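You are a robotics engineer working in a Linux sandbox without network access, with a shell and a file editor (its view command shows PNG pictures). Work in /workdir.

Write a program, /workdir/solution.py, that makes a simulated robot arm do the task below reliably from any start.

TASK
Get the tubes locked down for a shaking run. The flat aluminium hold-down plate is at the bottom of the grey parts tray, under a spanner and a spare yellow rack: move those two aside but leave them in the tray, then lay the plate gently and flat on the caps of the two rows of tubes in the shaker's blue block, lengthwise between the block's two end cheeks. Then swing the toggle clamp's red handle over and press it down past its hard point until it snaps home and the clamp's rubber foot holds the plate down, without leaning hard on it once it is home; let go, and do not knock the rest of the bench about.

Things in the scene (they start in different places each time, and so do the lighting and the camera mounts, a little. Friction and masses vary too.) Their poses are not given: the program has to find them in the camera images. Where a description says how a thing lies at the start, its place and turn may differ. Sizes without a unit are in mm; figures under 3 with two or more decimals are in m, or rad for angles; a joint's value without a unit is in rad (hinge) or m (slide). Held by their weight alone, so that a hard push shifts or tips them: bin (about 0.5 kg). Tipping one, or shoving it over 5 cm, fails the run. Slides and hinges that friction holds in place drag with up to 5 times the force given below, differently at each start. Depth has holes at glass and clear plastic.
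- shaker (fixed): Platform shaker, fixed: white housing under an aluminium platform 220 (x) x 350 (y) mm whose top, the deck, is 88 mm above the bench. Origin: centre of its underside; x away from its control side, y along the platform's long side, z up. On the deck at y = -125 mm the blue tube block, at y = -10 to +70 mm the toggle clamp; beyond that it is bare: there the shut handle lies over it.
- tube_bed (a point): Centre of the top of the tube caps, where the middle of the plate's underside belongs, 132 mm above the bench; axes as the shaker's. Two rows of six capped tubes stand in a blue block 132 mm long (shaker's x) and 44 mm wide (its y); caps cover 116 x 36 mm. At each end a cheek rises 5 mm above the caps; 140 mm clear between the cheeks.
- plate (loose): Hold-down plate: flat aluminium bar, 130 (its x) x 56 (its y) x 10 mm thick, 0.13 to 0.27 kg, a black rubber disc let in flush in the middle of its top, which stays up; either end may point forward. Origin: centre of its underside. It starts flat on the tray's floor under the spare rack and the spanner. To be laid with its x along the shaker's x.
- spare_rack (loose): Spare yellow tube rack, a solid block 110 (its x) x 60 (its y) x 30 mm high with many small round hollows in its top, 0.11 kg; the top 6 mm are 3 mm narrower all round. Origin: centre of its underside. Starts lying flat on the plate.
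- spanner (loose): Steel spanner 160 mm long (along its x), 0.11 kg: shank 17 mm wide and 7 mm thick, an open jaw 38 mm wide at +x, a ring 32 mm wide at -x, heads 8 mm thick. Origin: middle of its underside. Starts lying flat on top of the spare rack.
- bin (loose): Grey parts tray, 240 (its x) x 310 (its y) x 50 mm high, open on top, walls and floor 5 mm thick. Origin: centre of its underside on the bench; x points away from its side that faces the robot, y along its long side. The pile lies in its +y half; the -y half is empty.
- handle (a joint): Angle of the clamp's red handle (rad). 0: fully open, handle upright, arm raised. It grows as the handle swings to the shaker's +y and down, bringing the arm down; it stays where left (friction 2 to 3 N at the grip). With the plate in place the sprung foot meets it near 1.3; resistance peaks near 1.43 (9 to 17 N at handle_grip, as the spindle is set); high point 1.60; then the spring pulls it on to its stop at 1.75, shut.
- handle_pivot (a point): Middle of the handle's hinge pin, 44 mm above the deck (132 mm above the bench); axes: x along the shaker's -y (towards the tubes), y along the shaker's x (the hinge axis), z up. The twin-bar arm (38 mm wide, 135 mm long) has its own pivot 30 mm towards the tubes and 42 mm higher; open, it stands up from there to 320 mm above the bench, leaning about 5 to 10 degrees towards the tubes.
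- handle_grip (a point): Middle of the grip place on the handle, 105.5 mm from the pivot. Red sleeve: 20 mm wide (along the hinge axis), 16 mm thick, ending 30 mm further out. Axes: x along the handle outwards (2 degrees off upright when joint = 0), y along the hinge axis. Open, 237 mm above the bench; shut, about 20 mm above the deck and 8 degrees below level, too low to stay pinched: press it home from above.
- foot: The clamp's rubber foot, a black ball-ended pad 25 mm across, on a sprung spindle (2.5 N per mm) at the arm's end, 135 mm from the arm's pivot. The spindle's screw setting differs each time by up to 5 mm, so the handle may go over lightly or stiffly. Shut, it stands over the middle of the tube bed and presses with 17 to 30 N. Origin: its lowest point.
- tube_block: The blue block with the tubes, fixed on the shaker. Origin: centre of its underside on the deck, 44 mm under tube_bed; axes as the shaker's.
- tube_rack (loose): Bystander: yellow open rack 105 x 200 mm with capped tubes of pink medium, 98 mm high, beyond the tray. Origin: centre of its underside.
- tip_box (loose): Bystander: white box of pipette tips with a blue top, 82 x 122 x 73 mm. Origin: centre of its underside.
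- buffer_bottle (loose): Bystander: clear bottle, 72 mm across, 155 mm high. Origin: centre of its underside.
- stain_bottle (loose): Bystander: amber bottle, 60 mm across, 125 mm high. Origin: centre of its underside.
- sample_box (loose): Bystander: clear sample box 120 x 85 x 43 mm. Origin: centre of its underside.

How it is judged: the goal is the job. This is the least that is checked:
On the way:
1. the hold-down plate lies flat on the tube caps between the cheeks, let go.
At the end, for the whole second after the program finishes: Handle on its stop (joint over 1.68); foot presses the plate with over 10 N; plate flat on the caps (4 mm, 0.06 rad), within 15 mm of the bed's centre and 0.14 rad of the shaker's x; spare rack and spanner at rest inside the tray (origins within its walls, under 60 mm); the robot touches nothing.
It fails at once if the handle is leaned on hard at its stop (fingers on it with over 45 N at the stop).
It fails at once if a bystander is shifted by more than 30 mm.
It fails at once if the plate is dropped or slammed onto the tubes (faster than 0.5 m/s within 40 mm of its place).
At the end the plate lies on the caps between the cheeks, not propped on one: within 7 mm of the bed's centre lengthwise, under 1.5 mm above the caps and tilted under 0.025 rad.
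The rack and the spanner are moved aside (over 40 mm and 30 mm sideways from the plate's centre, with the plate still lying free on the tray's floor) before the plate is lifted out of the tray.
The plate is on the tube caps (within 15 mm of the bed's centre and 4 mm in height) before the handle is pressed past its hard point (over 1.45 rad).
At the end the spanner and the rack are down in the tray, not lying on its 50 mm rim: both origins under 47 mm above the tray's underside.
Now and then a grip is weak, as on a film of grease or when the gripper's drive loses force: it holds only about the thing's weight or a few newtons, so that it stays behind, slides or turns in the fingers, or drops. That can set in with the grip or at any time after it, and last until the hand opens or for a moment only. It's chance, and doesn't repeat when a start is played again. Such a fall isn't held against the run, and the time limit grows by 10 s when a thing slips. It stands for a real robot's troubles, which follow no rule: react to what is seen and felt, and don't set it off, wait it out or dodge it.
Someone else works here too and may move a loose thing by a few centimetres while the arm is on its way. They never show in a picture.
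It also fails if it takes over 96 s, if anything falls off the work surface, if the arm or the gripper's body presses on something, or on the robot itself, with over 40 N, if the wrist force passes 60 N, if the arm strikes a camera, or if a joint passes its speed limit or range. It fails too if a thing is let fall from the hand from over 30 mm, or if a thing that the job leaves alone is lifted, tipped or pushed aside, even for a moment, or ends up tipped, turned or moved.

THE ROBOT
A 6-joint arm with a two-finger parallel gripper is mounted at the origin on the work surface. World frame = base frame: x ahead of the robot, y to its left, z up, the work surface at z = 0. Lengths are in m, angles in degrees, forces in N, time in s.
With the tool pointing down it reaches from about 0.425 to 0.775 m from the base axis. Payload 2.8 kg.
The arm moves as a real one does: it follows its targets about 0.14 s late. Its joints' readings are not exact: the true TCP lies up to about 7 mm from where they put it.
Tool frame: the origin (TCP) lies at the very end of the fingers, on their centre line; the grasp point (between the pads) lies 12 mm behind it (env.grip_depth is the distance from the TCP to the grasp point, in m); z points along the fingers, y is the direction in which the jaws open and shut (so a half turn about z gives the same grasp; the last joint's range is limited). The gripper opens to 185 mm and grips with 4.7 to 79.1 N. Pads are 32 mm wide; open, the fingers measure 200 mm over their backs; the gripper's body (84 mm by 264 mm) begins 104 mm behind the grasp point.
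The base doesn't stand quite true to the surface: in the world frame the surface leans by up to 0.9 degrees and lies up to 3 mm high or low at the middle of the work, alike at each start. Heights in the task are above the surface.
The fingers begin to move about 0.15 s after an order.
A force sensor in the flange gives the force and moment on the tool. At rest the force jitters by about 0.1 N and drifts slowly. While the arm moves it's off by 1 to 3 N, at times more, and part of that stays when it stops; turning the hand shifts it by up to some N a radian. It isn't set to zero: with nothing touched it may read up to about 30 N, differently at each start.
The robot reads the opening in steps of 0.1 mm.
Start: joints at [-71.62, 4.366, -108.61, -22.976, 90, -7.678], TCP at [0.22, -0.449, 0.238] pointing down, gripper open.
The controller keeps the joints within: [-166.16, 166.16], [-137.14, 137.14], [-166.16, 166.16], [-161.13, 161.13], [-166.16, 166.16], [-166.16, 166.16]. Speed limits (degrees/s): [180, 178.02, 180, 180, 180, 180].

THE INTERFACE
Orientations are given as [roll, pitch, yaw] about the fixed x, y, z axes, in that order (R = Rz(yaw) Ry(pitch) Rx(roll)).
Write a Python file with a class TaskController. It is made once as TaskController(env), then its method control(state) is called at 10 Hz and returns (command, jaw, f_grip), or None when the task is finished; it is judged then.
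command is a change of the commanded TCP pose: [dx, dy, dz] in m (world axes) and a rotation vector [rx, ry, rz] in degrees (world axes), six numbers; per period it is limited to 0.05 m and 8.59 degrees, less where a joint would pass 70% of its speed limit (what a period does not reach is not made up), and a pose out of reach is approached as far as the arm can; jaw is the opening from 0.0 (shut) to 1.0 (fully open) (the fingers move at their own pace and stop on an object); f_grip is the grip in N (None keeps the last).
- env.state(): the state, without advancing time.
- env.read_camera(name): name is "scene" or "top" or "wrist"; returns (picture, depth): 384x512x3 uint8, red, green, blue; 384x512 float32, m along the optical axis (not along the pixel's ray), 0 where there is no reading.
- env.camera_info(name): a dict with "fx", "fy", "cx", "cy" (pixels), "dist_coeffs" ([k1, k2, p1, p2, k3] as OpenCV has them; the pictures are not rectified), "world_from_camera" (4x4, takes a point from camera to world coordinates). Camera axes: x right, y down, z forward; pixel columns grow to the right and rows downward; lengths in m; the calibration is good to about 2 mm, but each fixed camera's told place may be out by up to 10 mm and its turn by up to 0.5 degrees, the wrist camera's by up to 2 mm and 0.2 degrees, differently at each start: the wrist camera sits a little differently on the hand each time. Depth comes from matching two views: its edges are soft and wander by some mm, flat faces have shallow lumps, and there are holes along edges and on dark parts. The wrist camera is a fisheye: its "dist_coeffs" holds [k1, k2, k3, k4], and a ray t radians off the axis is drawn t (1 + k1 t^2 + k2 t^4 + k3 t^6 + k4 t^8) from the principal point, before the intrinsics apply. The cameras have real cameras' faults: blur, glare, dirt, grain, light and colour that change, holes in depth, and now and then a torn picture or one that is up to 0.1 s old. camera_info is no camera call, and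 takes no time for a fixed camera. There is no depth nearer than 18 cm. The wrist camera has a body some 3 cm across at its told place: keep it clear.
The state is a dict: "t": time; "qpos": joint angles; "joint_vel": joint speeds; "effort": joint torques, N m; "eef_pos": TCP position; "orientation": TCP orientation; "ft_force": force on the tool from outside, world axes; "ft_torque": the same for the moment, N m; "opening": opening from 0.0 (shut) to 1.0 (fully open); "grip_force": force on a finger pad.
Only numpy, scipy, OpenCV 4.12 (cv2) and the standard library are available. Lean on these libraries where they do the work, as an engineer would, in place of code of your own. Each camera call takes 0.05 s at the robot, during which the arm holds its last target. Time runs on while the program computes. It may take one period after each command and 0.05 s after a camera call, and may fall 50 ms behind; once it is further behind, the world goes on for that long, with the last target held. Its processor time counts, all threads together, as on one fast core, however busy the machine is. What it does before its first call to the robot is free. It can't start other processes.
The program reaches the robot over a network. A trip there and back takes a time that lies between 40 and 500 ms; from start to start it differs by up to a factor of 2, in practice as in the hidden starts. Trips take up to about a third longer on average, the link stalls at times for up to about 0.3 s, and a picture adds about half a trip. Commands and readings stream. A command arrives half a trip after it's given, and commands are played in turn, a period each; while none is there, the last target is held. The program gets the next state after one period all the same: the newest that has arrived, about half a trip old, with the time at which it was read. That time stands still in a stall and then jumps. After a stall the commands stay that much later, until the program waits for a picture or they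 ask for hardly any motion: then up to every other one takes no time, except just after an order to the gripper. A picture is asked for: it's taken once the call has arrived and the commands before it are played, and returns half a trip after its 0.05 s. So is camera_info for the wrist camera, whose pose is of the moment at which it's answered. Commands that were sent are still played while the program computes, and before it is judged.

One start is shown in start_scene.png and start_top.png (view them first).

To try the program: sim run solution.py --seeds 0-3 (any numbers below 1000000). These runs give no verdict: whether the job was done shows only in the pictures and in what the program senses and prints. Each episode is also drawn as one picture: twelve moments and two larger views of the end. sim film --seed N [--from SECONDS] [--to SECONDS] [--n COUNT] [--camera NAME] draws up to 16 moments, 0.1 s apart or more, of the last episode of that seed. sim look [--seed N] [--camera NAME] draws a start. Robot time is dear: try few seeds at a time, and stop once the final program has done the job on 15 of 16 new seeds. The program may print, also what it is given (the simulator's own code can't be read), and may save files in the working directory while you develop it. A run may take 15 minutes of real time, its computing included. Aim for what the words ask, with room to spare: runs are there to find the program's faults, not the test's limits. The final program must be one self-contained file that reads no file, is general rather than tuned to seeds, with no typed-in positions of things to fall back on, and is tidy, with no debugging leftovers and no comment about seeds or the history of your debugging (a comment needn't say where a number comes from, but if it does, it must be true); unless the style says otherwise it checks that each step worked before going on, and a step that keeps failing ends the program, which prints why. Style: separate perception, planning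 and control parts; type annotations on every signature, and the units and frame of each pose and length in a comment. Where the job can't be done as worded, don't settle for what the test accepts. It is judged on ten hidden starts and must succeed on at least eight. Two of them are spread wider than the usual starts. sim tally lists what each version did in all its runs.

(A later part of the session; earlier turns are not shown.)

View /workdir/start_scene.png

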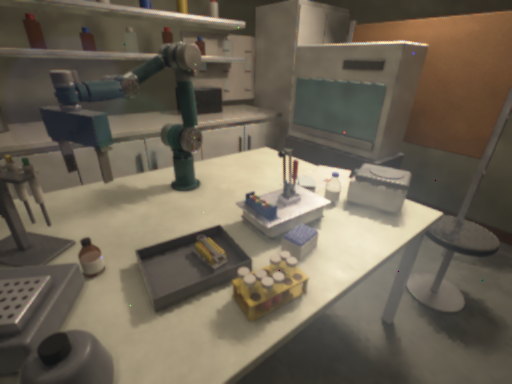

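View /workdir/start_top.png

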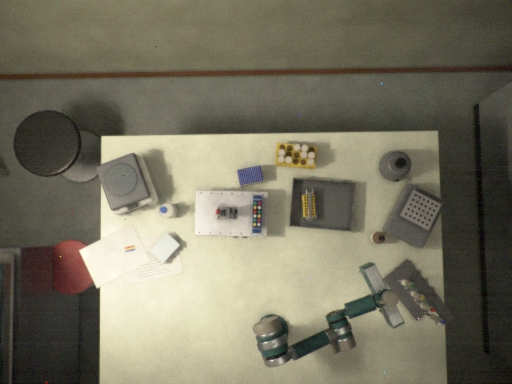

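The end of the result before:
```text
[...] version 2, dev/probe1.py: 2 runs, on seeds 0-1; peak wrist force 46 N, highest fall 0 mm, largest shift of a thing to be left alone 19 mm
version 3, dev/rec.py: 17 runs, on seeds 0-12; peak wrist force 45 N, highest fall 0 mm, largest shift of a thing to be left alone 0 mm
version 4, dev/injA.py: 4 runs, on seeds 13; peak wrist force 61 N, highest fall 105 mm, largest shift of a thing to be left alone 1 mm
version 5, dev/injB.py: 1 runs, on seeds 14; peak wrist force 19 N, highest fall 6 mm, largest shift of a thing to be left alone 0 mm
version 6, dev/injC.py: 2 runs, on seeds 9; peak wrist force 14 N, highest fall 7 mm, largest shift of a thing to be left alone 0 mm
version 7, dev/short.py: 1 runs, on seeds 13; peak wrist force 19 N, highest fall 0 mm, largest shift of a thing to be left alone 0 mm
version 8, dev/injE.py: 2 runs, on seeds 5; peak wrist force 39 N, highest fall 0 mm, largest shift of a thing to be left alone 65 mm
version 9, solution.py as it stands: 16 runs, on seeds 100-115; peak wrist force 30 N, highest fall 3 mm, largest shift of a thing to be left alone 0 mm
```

View /tmp/end0.png

View /tmp/end1.png

View /tmp/end2.png

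View /tmp/end3.png

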